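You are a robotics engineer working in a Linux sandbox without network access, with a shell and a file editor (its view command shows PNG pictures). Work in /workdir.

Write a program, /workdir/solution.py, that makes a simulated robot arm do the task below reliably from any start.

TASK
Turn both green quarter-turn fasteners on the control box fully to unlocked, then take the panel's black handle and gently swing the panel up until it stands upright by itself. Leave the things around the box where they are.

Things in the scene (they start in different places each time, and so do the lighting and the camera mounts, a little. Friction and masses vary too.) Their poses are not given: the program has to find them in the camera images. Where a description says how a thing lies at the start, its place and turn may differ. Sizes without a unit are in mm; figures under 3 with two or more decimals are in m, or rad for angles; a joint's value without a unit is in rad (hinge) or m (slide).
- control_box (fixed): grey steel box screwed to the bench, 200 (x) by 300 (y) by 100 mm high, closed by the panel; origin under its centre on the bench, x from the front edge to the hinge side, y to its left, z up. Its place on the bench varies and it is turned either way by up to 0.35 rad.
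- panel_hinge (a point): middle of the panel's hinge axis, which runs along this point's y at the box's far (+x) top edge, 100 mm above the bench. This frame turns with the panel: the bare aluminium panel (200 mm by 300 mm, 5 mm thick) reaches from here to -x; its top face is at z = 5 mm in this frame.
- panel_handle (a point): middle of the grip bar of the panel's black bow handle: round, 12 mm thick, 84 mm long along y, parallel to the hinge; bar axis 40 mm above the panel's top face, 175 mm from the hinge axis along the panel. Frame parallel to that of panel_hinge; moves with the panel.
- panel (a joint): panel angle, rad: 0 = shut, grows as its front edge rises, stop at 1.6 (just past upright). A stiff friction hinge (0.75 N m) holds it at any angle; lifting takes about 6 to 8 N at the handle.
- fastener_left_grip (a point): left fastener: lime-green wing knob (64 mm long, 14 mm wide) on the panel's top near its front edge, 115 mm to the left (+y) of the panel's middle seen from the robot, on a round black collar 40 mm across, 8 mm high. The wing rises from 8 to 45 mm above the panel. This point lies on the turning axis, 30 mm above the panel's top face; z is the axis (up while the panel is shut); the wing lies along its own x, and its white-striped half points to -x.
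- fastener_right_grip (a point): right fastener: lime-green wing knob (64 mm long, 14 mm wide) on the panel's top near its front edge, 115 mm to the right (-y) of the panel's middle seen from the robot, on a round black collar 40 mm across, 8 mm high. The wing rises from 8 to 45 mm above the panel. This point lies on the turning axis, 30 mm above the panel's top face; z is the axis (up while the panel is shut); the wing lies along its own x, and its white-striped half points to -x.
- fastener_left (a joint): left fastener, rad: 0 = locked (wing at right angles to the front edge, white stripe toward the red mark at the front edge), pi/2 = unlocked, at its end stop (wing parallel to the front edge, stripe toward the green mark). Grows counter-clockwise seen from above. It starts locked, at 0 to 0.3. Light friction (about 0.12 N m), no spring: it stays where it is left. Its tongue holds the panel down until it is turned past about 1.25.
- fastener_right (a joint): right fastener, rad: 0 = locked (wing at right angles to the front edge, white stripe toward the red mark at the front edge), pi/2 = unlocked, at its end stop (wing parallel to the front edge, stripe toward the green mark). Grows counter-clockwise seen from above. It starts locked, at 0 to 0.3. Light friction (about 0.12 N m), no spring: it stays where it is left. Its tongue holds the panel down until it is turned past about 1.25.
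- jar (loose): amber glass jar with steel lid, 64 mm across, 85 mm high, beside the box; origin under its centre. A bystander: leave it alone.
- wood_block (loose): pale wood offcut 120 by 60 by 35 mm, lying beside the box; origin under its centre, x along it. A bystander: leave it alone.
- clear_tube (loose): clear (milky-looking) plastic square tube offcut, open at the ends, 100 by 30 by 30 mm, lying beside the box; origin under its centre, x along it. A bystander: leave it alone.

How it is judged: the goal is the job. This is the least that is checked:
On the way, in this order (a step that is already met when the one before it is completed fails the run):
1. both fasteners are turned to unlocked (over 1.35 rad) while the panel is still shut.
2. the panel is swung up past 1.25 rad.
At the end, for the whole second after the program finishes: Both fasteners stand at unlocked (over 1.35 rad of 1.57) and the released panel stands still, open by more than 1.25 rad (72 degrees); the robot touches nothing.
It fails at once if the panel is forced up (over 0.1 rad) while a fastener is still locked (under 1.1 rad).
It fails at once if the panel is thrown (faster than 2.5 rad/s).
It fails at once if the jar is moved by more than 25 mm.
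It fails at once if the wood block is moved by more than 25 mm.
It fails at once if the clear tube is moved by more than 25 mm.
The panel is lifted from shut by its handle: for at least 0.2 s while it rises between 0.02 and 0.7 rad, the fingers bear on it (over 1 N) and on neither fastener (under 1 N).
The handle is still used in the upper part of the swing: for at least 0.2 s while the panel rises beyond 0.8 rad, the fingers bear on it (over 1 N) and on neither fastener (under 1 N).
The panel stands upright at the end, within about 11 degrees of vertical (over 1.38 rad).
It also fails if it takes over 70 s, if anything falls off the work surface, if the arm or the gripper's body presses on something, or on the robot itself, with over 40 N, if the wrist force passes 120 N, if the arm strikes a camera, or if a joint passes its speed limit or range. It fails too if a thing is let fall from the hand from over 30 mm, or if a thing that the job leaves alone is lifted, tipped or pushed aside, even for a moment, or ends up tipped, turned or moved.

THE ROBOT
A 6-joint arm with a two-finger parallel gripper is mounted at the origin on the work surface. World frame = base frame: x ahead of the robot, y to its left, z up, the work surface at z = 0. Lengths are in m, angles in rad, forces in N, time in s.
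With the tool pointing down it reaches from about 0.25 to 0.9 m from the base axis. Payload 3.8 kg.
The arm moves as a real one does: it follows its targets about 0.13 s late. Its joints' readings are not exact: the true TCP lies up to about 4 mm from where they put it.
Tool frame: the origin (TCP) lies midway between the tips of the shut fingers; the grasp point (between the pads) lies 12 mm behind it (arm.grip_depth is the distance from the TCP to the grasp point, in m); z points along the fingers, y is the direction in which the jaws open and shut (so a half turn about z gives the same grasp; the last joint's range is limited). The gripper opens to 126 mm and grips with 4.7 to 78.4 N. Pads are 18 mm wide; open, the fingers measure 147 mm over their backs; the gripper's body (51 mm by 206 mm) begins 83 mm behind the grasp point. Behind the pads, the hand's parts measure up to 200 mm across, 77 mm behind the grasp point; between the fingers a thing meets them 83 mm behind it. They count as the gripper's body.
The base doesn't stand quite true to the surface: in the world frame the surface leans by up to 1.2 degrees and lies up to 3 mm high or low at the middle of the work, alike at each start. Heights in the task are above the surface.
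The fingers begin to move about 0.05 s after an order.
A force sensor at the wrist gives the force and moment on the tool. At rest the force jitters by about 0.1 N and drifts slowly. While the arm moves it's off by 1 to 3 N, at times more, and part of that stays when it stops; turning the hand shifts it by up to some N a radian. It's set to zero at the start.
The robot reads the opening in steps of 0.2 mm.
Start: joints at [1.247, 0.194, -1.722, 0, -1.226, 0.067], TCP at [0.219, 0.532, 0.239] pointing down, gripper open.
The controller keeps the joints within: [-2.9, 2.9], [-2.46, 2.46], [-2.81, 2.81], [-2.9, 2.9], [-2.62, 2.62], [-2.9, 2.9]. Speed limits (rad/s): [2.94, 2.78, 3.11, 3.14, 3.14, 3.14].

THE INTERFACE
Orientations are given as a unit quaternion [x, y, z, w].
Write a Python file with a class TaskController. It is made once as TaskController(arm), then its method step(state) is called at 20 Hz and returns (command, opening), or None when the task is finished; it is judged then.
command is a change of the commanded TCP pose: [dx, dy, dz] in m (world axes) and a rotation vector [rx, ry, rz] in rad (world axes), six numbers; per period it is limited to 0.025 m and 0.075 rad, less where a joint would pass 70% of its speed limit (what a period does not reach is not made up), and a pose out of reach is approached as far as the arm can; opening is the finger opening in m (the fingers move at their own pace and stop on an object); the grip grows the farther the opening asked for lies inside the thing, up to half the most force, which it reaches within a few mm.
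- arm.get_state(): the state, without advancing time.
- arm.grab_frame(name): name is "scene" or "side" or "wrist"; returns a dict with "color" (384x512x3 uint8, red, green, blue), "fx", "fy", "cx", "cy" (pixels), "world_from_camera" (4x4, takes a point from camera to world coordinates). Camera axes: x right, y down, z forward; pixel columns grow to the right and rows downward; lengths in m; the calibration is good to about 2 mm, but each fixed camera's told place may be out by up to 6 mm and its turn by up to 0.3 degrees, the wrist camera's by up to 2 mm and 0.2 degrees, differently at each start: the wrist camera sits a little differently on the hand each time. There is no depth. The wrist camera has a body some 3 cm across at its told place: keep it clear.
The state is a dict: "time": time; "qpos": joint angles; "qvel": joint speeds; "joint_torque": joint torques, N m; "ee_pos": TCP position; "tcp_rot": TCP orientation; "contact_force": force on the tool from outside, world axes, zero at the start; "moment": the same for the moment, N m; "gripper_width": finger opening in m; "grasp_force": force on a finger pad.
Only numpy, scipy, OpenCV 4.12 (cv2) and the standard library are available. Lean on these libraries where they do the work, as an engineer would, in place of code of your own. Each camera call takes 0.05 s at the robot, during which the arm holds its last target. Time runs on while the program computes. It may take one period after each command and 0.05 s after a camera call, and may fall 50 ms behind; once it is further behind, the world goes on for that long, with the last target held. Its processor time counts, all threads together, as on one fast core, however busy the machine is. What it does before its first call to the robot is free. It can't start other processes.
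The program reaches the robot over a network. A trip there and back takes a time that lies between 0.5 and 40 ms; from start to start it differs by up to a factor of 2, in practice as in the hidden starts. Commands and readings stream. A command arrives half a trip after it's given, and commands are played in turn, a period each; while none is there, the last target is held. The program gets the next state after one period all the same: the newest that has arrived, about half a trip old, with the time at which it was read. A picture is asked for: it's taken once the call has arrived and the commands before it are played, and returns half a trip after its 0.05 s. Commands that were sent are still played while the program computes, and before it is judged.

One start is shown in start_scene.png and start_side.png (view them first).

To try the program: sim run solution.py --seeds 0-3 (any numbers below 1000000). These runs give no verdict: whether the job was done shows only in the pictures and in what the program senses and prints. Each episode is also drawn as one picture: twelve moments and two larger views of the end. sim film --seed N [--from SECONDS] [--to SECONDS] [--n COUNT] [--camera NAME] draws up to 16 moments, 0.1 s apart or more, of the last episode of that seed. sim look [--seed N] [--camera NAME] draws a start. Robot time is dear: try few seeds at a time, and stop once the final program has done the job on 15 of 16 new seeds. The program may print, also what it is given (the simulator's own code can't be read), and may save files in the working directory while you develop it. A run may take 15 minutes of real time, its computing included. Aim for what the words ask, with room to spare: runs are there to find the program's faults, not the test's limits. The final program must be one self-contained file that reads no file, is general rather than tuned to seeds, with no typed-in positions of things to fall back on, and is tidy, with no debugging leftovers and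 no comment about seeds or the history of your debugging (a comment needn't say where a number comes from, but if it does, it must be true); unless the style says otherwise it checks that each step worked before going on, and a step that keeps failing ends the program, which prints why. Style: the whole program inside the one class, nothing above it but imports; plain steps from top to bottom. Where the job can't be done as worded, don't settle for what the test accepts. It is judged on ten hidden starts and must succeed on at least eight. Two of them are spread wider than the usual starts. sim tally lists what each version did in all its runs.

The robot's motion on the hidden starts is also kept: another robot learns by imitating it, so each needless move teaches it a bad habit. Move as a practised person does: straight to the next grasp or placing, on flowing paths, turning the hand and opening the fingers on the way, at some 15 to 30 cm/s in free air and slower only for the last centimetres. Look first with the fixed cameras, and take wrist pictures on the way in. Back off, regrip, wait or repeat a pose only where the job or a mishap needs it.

View /workdir/start_scene.png

View /workdir/start_side.png

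```bash
cd /workdir; ls -la; sim --help; nproc; python3 -c "import cv2,scipy,numpy;print(cv2.__version__,scipy.__version__,numpy.__version__)"
```

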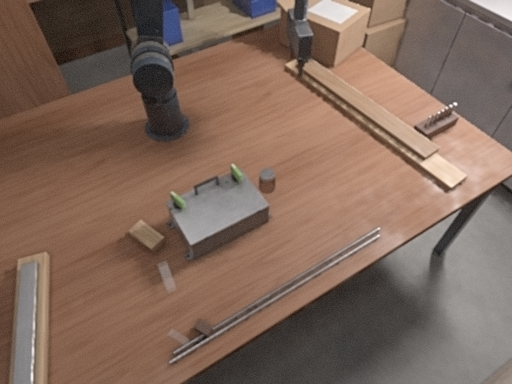

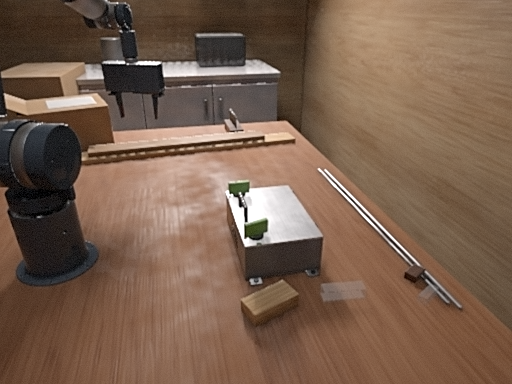

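```text
total 580
drwxr-xr-x  3 agent agent   4096 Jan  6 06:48 .
drwxr-xr-x 23 root  root    4096 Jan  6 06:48 ..
drwxr-xr-x  2 agent agent   4096 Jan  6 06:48 pics
-rw-r--r--  1 agent agent 289498 Jan  1  1970 start_scene.png
-rw-r--r--  1 agent agent 289088 Jan  1  1970 start_side.png
usage: sim [-h] {run,look,film,tally} ...

positional arguments:
  {run,look,film,tally}

options:
  -h, --help            show this help message and exit
4
4.12.0 1.16.1 2.3.5
```

```bash
cd /workdir; for c in run look film tally; do sim $c --help; done; ls pics
cat > probe.py <<'E'
import numpy as np, cv2, pickle, time,os
class TaskController:
    def __init__(s, arm):
        s.arm=arm
        print([a for a in dir(arm) if not a.startswith('_')], arm.grip_depth)
    def step(s, st):
        print(st)
        d={n:s.arm.grab_frame(n) for n in ('scene','side','wrist')}
        for n in d: print(n,{k:v for k,v in d[n].items() if k!='color'})
        d['st']=st
        os.makedirs('data',exist_ok=True)
        pickle.dump(d,open('data/p_%d.pkl'%time.time_ns(),'wb'))
        return None
E
sim run probe.py --seeds 0
```

```text
usage: sim run [-h] [--seeds SEEDS] [--film] program

positional arguments:
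  program

options:
  -h, --help     show this help message and exit
  --seeds SEEDS
  --film
usage: sim look [-h] [--seed SEED] [--camera CAMERA]

options:
  -h, --help       show this help message and exit
  --seed SEED
  --camera CAMERA
usage: sim film [-h] [--seed SEED] [--from START] [--to STOP] [--n N]
                [--camera CAMERA]

options:
  -h, --help       show this help message and exit
  --seed SEED
  --from START
  --to STOP
  --n N
  --camera CAMERA
usage: sim tally [-h] [program]

positional arguments:
  program

options:
  -h, --help  show this help message and exit
seed 0: ran (1.46 s)
  peaks (forces smoothed over 0.04 s; joint_speed as a share of its limit): {'wrist_N': 0.03, 'joint_speed': 0.0}
  printed:
    ['MotionError', 'get_state', 'grab_frame', 'grip_depth'] 0.0115
    {'time': 0.0, 'qpos': array([ 1.24720841e+00,  1.94221611e-01, -1.72381984e+00,  7.94020349e-05,
           -1.22569803e+00,  6.71948316e-02]), 'qvel': array([ 6.51448876e-04, -1.97107596e-04, -1.48055815e-03, -5.17627333e-04,
           -5.97508582e-05,  2.59789749e-04]), 'joint_torque': array([-5.34823183e-01, -3.46007398e+01,  2.33698740e+01, -9.25739443e-01,
           -1.67916097e-02,  4.61342363e-03]), 'ee_pos': array([0.21875958, 0.53090523, 0.23740737]), 'tcp_rot': array([ 8.30943918e-01,  5.56355149e-01, -8.72642397e-04,  6.26186147e-04]), 'contact_force': array([0., 0., 0.]), 'moment': array([-5.64104985e-05, -7.93713736e-04,  4.80125693e-04]), 'grasp_force': 0.0, 'gripper_width': 0.126198}
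    scene {'fx': 387.97358215050883, 'fy': 387.97358215050883, 'cx': 250.0184865181435, 'cy': 188.68596942988722, 'world_from_camera': array([[ 0.4747818 ,  0.68245977, -0.55572557,  1.35485706],
           [ 0.88008277, -0.36381442,  0.30511208, -0.3801418 ],
           [ 0.00604574, -0.63394616, -0.77335355,  1.19906177],
           [ 0.        ,  0.        ,  0.        ,  1.        ]])}
    side {'fx': 379.1227828206414, 'fy': 379.1227828206414, 'cx': 260.2210949135535, 'cy': 191.05513523375882, 'world_from_camera': array([[ 0.96458117, -0.14405858,  0.2209758 ,  0.32453241],
           [-0.26220296, -0.43196955,  0.86293216, -0.94552894],
           [-0.02885796, -0.89030862, -0.45444228,  0.63390948],
           [ 0.        ,  0.        ,  0.        ,  1.        ]])}
    wrist {'fx': 303.22232194890756, 'fy': 303.22232194890756, 'cx': 257.3353308349206, 'cy': 190.55607875713685, 'world_from_camera': array([[ 9.24479978e-01, -3.70409223e-01, -9.01874634e-02,
             2.45016540e-01],
           [-3.81230519e-01, -8.98393307e-01, -2.18065949e-01,
             5.95313540e-01],
           [-2.50174553e-04,  2.35979818e-01, -9.71757924e-01,
             4.15848539e-01],
           [ 0.00000000e+00,  0.00000000e+00,  0.00000000e+00,
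             1.00000000e+00]])}
1 run
```

```bash
cd /workdir; for s in 1 2 3 4 5 6; do sim look --seed $s; done; sim look --seed 1 --camera wrist; ls pics data; sim tally
```

```text
picture: /workdir/pics/look_1.png
picture: /workdir/pics/look_2.png
picture: /workdir/pics/look_3.png
picture: /workdir/pics/look_4.png
picture: /workdir/pics/look_5.png
picture: /workdir/pics/look_6.png
picture: /workdir/pics/look_7.png
data:
p_1799218145557751545.pkl

pics:
look_1.png
look_2.png
look_3.png
look_4.png
look_5.png
look_6.png
look_7.png
version 1, probe.py: 1 runs, on seeds 0; peak wrist force 0 N, highest fall 0 mm, largest shift of a thing to be left alone 0 mm
The program as it stands hasn't run.
```

View /workdir/pics/look_1.png

View /workdir/pics/look_7.png

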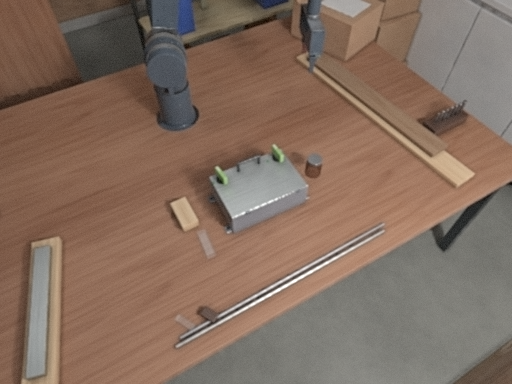

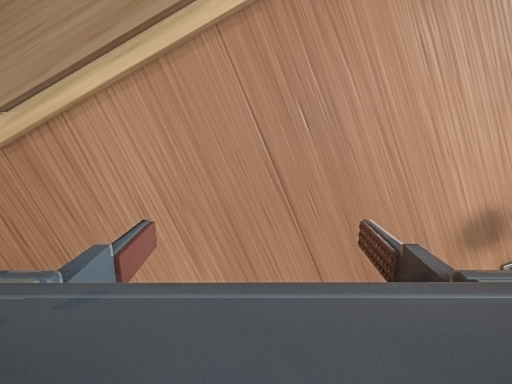

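```bash
cd /workdir; mkdir -p looks; for s in 1 2 3 4 5 6 7 8 9 10 11 12; do for c in scene side; do f=$(sim look --seed $s --camera $c | awk '{print $2}'); mv $f looks/${c}_$s.png; done; done
python3 -c "
import cv2,numpy as np
for c in ('scene','side'):
    im=[cv2.imread(f'looks/{c}_{s}.png') for s in range(1,13)]
    cv2.imwrite(f'm_{c}.png',np.vstack([np.hstack(im[i*4:i*4+4]) for i in range(3)]))
"
```

View /workdir/m_scene.png

View /workdir/m_side.png

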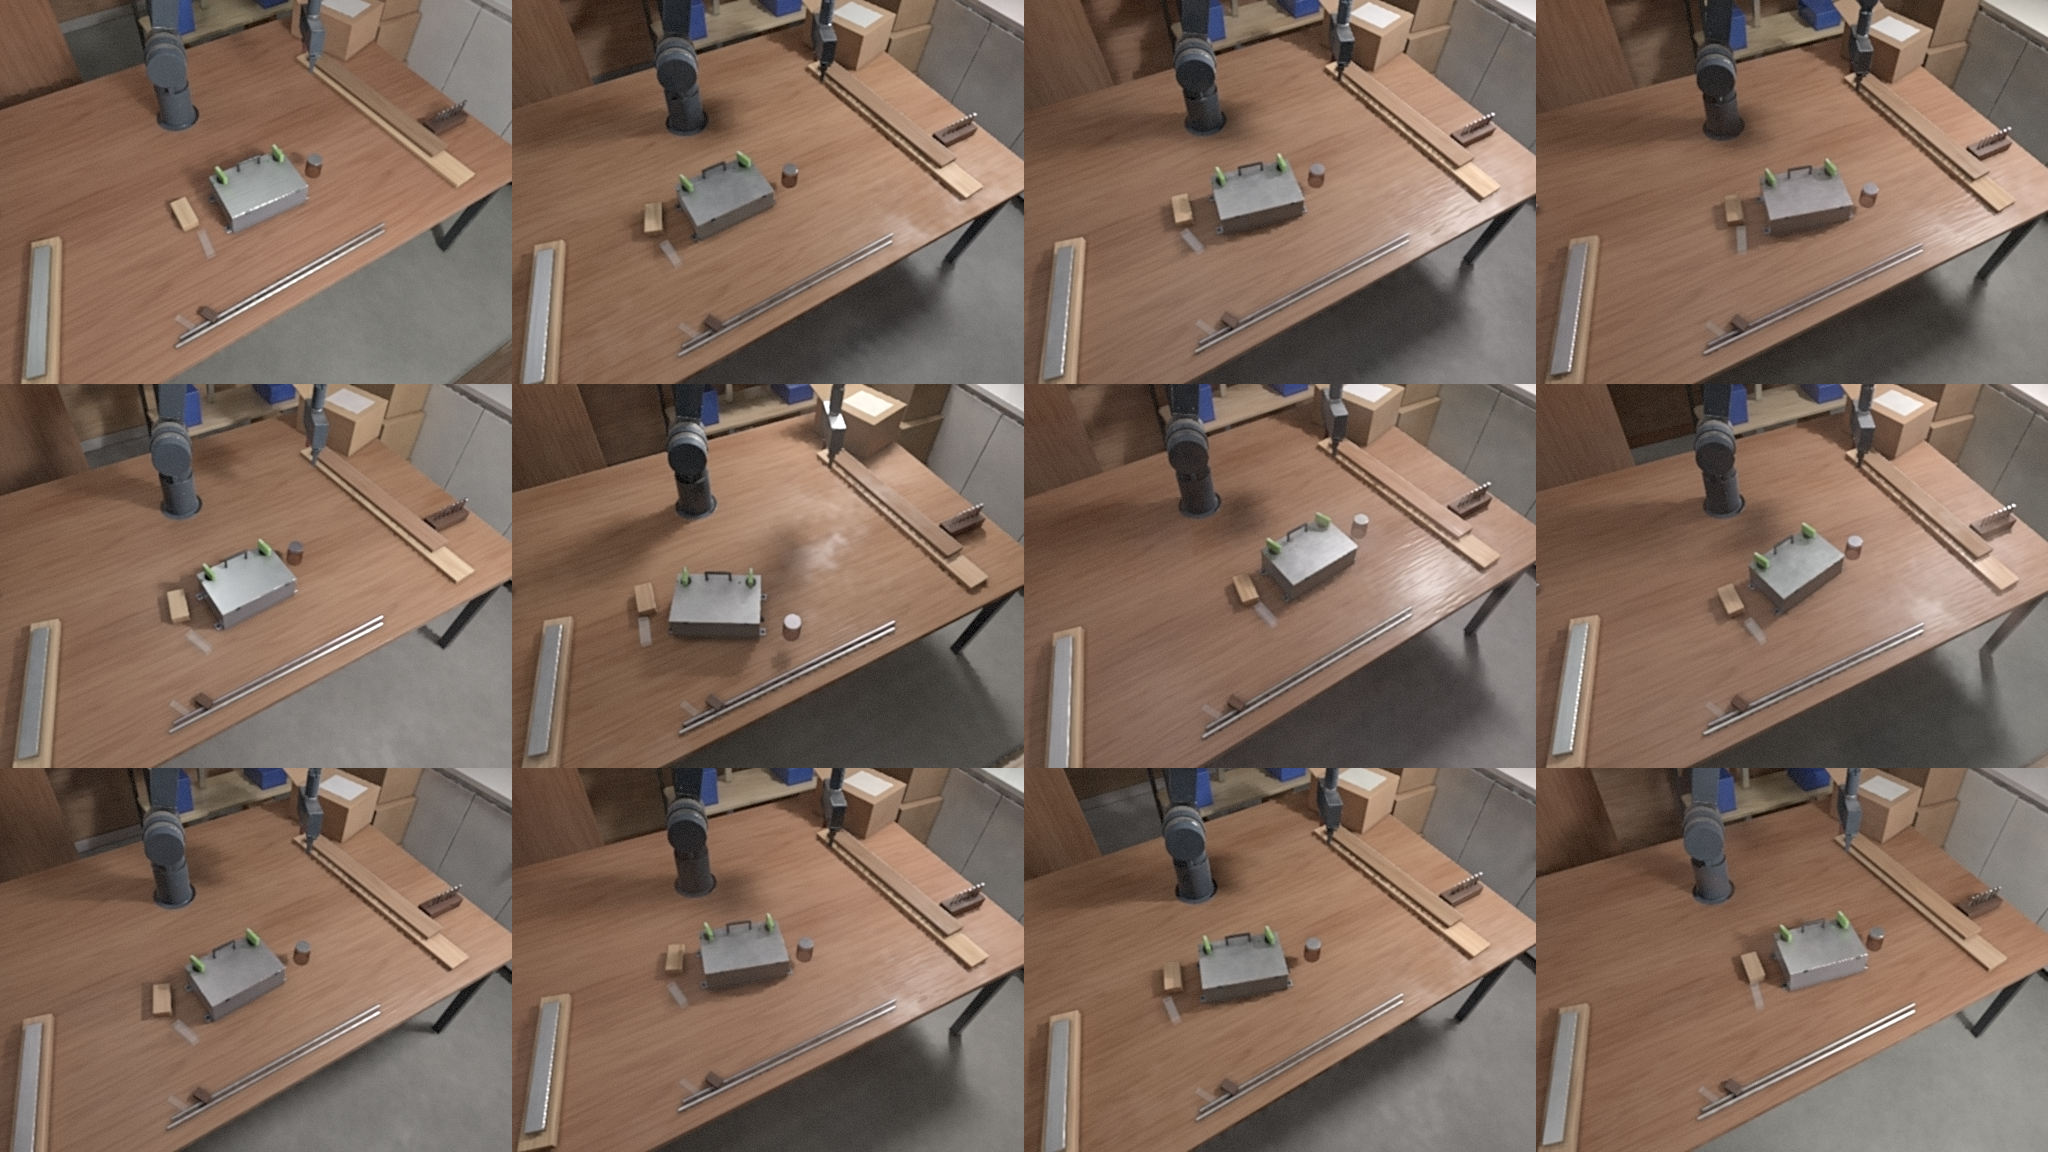

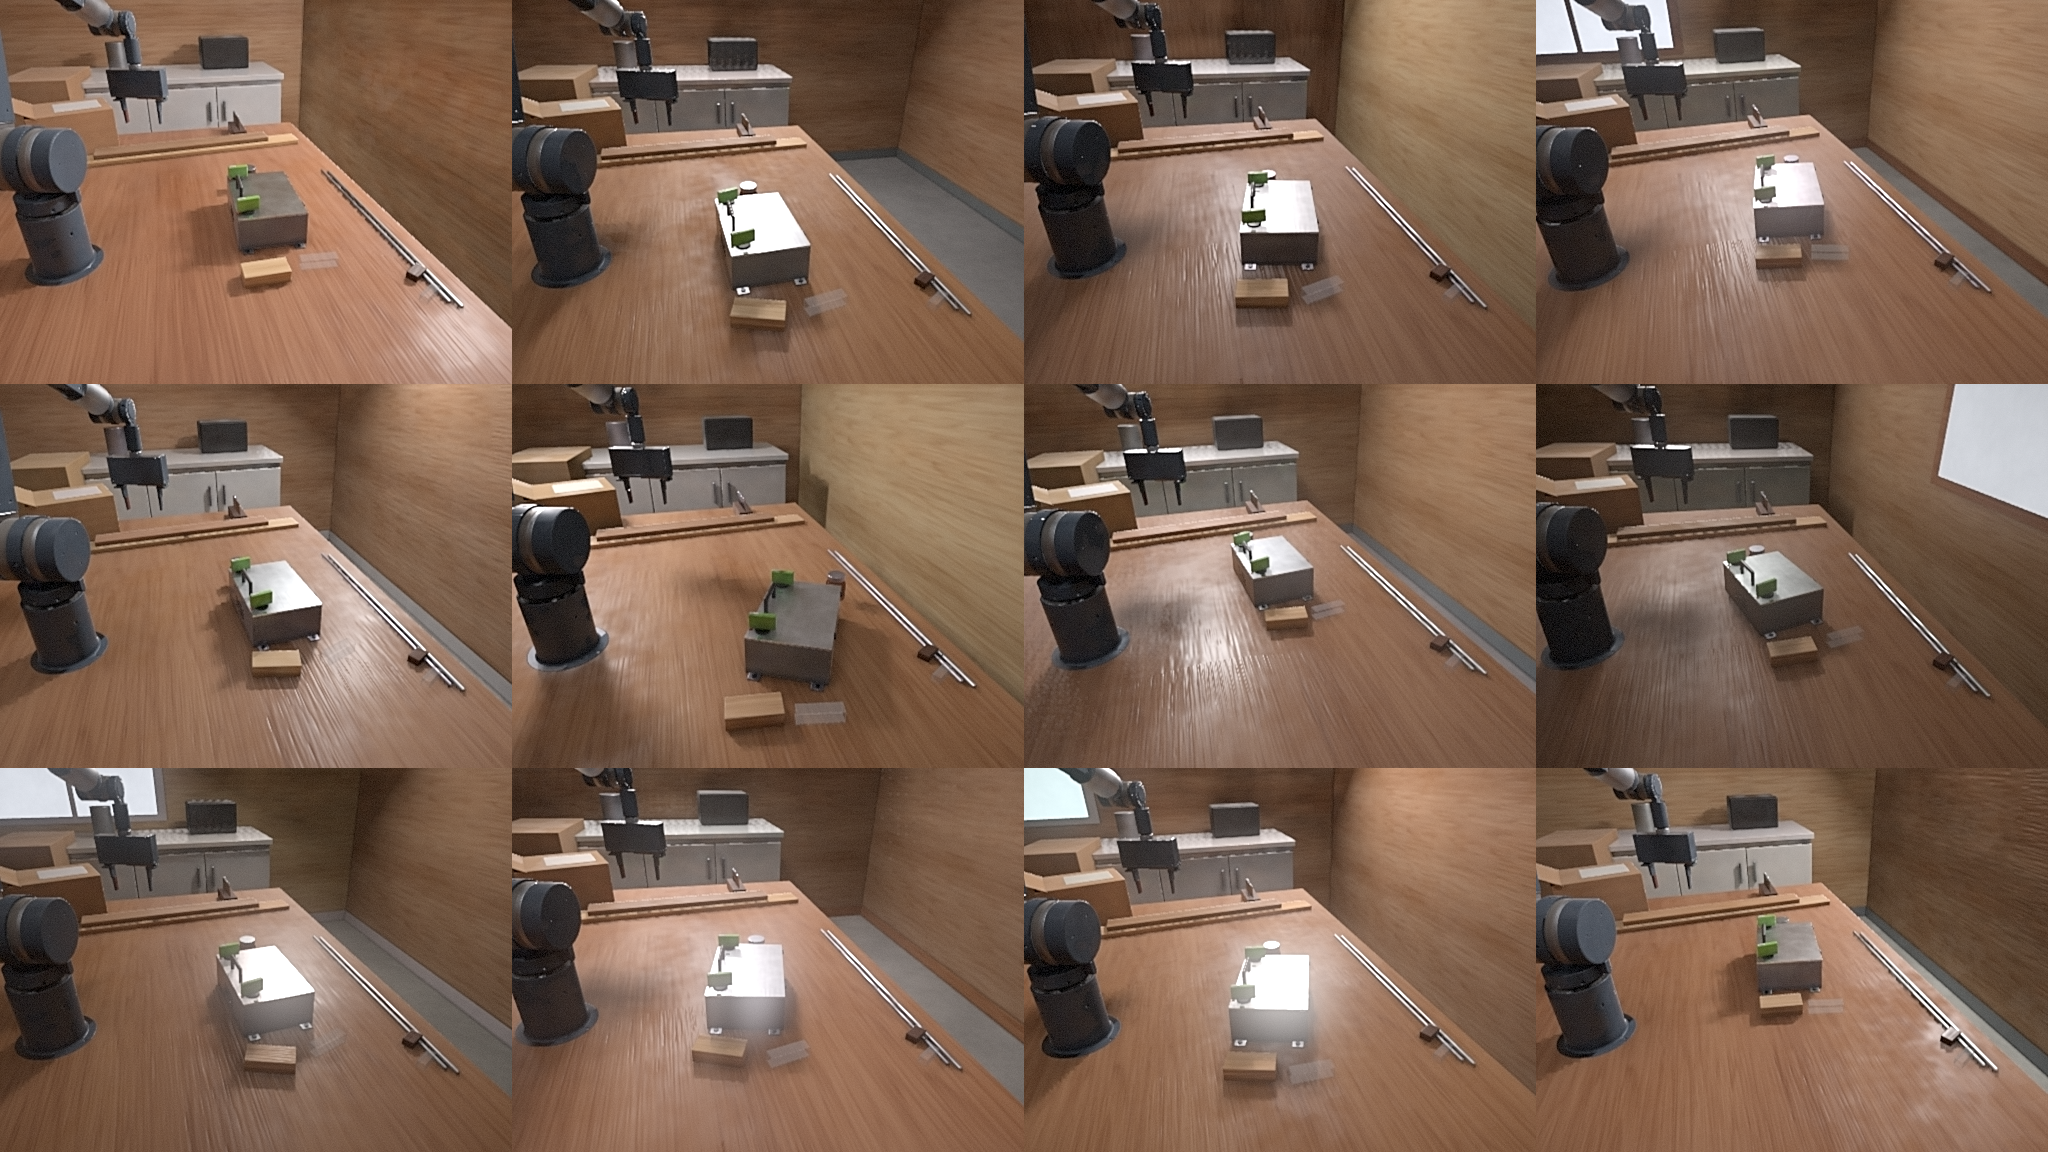

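```bash
cd /workdir; cat > seg.py <<'E'
import cv2,numpy as np
rows=[]
for c in ('scene','side'):
  T=[]
  for s in range(1,13):
    im=cv2.imread(f'looks/{c}_{s}.png'); f=im.astype(np.float32)
    g=f[...,1]-np.maximum(f[...,0],f[...,2])
    h=cv2.cvtColor(im,cv2.COLOR_BGR2HSV)
    m=cv2.inRange(h,(30,50,40),(60,255,255))
    n,l,st,ce=cv2.connectedComponentsWithStats(m)
    o=np.argsort(-st[1:,4])[:4]+1
    print(c,s,[(st[i,4],np.median(h[l==i],0).tolist()) for i in o])
    u,v=ce[o[:2]].mean(0).astype(int)
    cr=cv2.resize(im[v-40:v+40,u-55:u+55],None,fx=4,fy=4,interpolation=cv2.INTER_NEAREST)
    mm=cv2.resize(m[v-40:v+40,u-55:u+55],None,fx=4,fy=4,interpolation=cv2.INTER_NEAREST)
    cv2.drawContours(cr,cv2.findContours(mm,0,1)[0],-1,(0,0,255),1)
    T.append(cr)
  rows+=[np.hstack(T[i*4:i*4+4]) for i in range(3)]
cv2.imwrite('z.png',np.vstack(rows))
E
python3 seg.py
```

View /workdir/z.png

```text
scene 1 [(np.int32(116), [45.0, 70.0, 135.5]), (np.int32(105), [44.0, 72.0, 147.0])]
scene 2 [(np.int32(127), [45.0, 80.0, 113.0]), (np.int32(102), [43.0, 75.0, 124.5])]
scene 3 [(np.int32(92), [45.0, 69.0, 136.0]), (np.int32(91), [45.0, 68.0, 140.0])]
scene 4 [(np.int32(110), [39.0, 70.5, 114.5]), (np.int32(80), [39.0, 67.0, 119.0])]
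scene 5 [(np.int32(118), [46.0, 77.5, 129.5]), (np.int32(83), [44.0, 75.0, 120.0])]
scene 6 [(np.int32(93), [44.0, 63.0, 124.0]), (np.int32(58), [41.0, 59.0, 126.5])]
scene 7 [(np.int32(111), [40.0, 74.0, 93.0]), (np.int32(76), [35.0, 60.0, 126.0])]
scene 8 [(np.int32(133), [40.0, 74.0, 95.0]), (np.int32(115), [41.0, 70.0, 113.0])]
scene 9 [(np.int32(119), [43.0, 78.0, 113.0]), (np.int32(104), [44.0, 71.5, 117.5]), (np.int32(1), [41.0, 51.0, 40.0])]
scene 10 [(np.int32(79), [40.0, 66.0, 125.0]), (np.int32(72), [39.0, 66.0, 130.0])]
scene 11 [(np.int32(101), [45.0, 74.0, 136.0]), (np.int32(92), [44.0, 67.0, 128.0])]
scene 12 [(np.int32(130), [43.0, 78.0, 132.0]), (np.int32(101), [41.0, 70.0, 111.0])]
side 1 [(np.int32(340), [35.0, 124.0, 105.0]), (np.int32(212), [41.0, 104.0, 120.0]), (np.int32(2), [48.0, 51.0, 50.0]), (np.int32(1), [32.0, 53.0, 68.0])]
side 2 [(np.int32(265), [39.0, 142.0, 76.0]), (np.int32(192), [44.0, 105.0, 97.0])]
side 3 [(np.int32(220), [36.0, 149.0, 65.0]), (np.int32(170), [43.0, 111.0, 79.5])]
side 4 [(np.int32(73), [38.0, 56.0, 114.0])]
side 5 [(np.int32(271), [38.0, 132.0, 84.0]), (np.int32(202), [45.0, 97.0, 112.5]), (np.int32(1), [37.0, 50.0, 46.0])]
side 6 [(np.int32(411), [36.0, 134.0, 72.0]), (np.int32(260), [41.0, 120.0, 80.0]), (np.int32(1), [43.0, 57.0, 40.0]), (np.int32(1), [40.0, 52.0, 74.0])]
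side 7 [(np.int32(184), [39.0, 90.0, 90.0]), (np.int32(117), [45.0, 80.0, 116.0])]
side 8 [(np.int32(225), [40.0, 74.0, 74.0]), (np.int32(171), [41.0, 72.0, 86.0])]
side 9 [(np.int32(135), [36.0, 61.0, 111.0])]
side 10 [(np.int32(10), [36.5, 53.0, 134.0])]
side 11 []
/workdir/seg.py:13: RuntimeWarning: Mean of empty slice.
  u,v=ce[o[:2]].mean(0).astype(int)
numpy/_core/_methods.py:136: RuntimeWarning: invalid value encountered in divide
  ret = um.true_divide(
/workdir/seg.py:13: RuntimeWarning: invalid value encountered in cast
  u,v=ce[o[:2]].mean(0).astype(int)
/workdir/seg.py:14: RuntimeWarning: overflow encountered in scalar subtract
  cr=cv2.resize(im[v-40:v+40,u-55:u+55],None,fx=4,fy=4,interpolation=cv2.INTER_NEAREST)
Traceback (most recent call last):
  File "/workdir/seg.py", line 14, in <module>
    cr=cv2.resize(im[v-40:v+40,u-55:u+55],None,fx=4,fy=4,interpolation=cv2.INTER_NEAREST)
cv2.error: OpenCV(4.12.0) /io/opencv/modules/imgproc/src/resize.cpp:4208: error: (-215:Assertion failed) !ssize.empty() in function 'resize'
```

```text
The path /workdir/z.png does not exist. Please provide a valid path.
```

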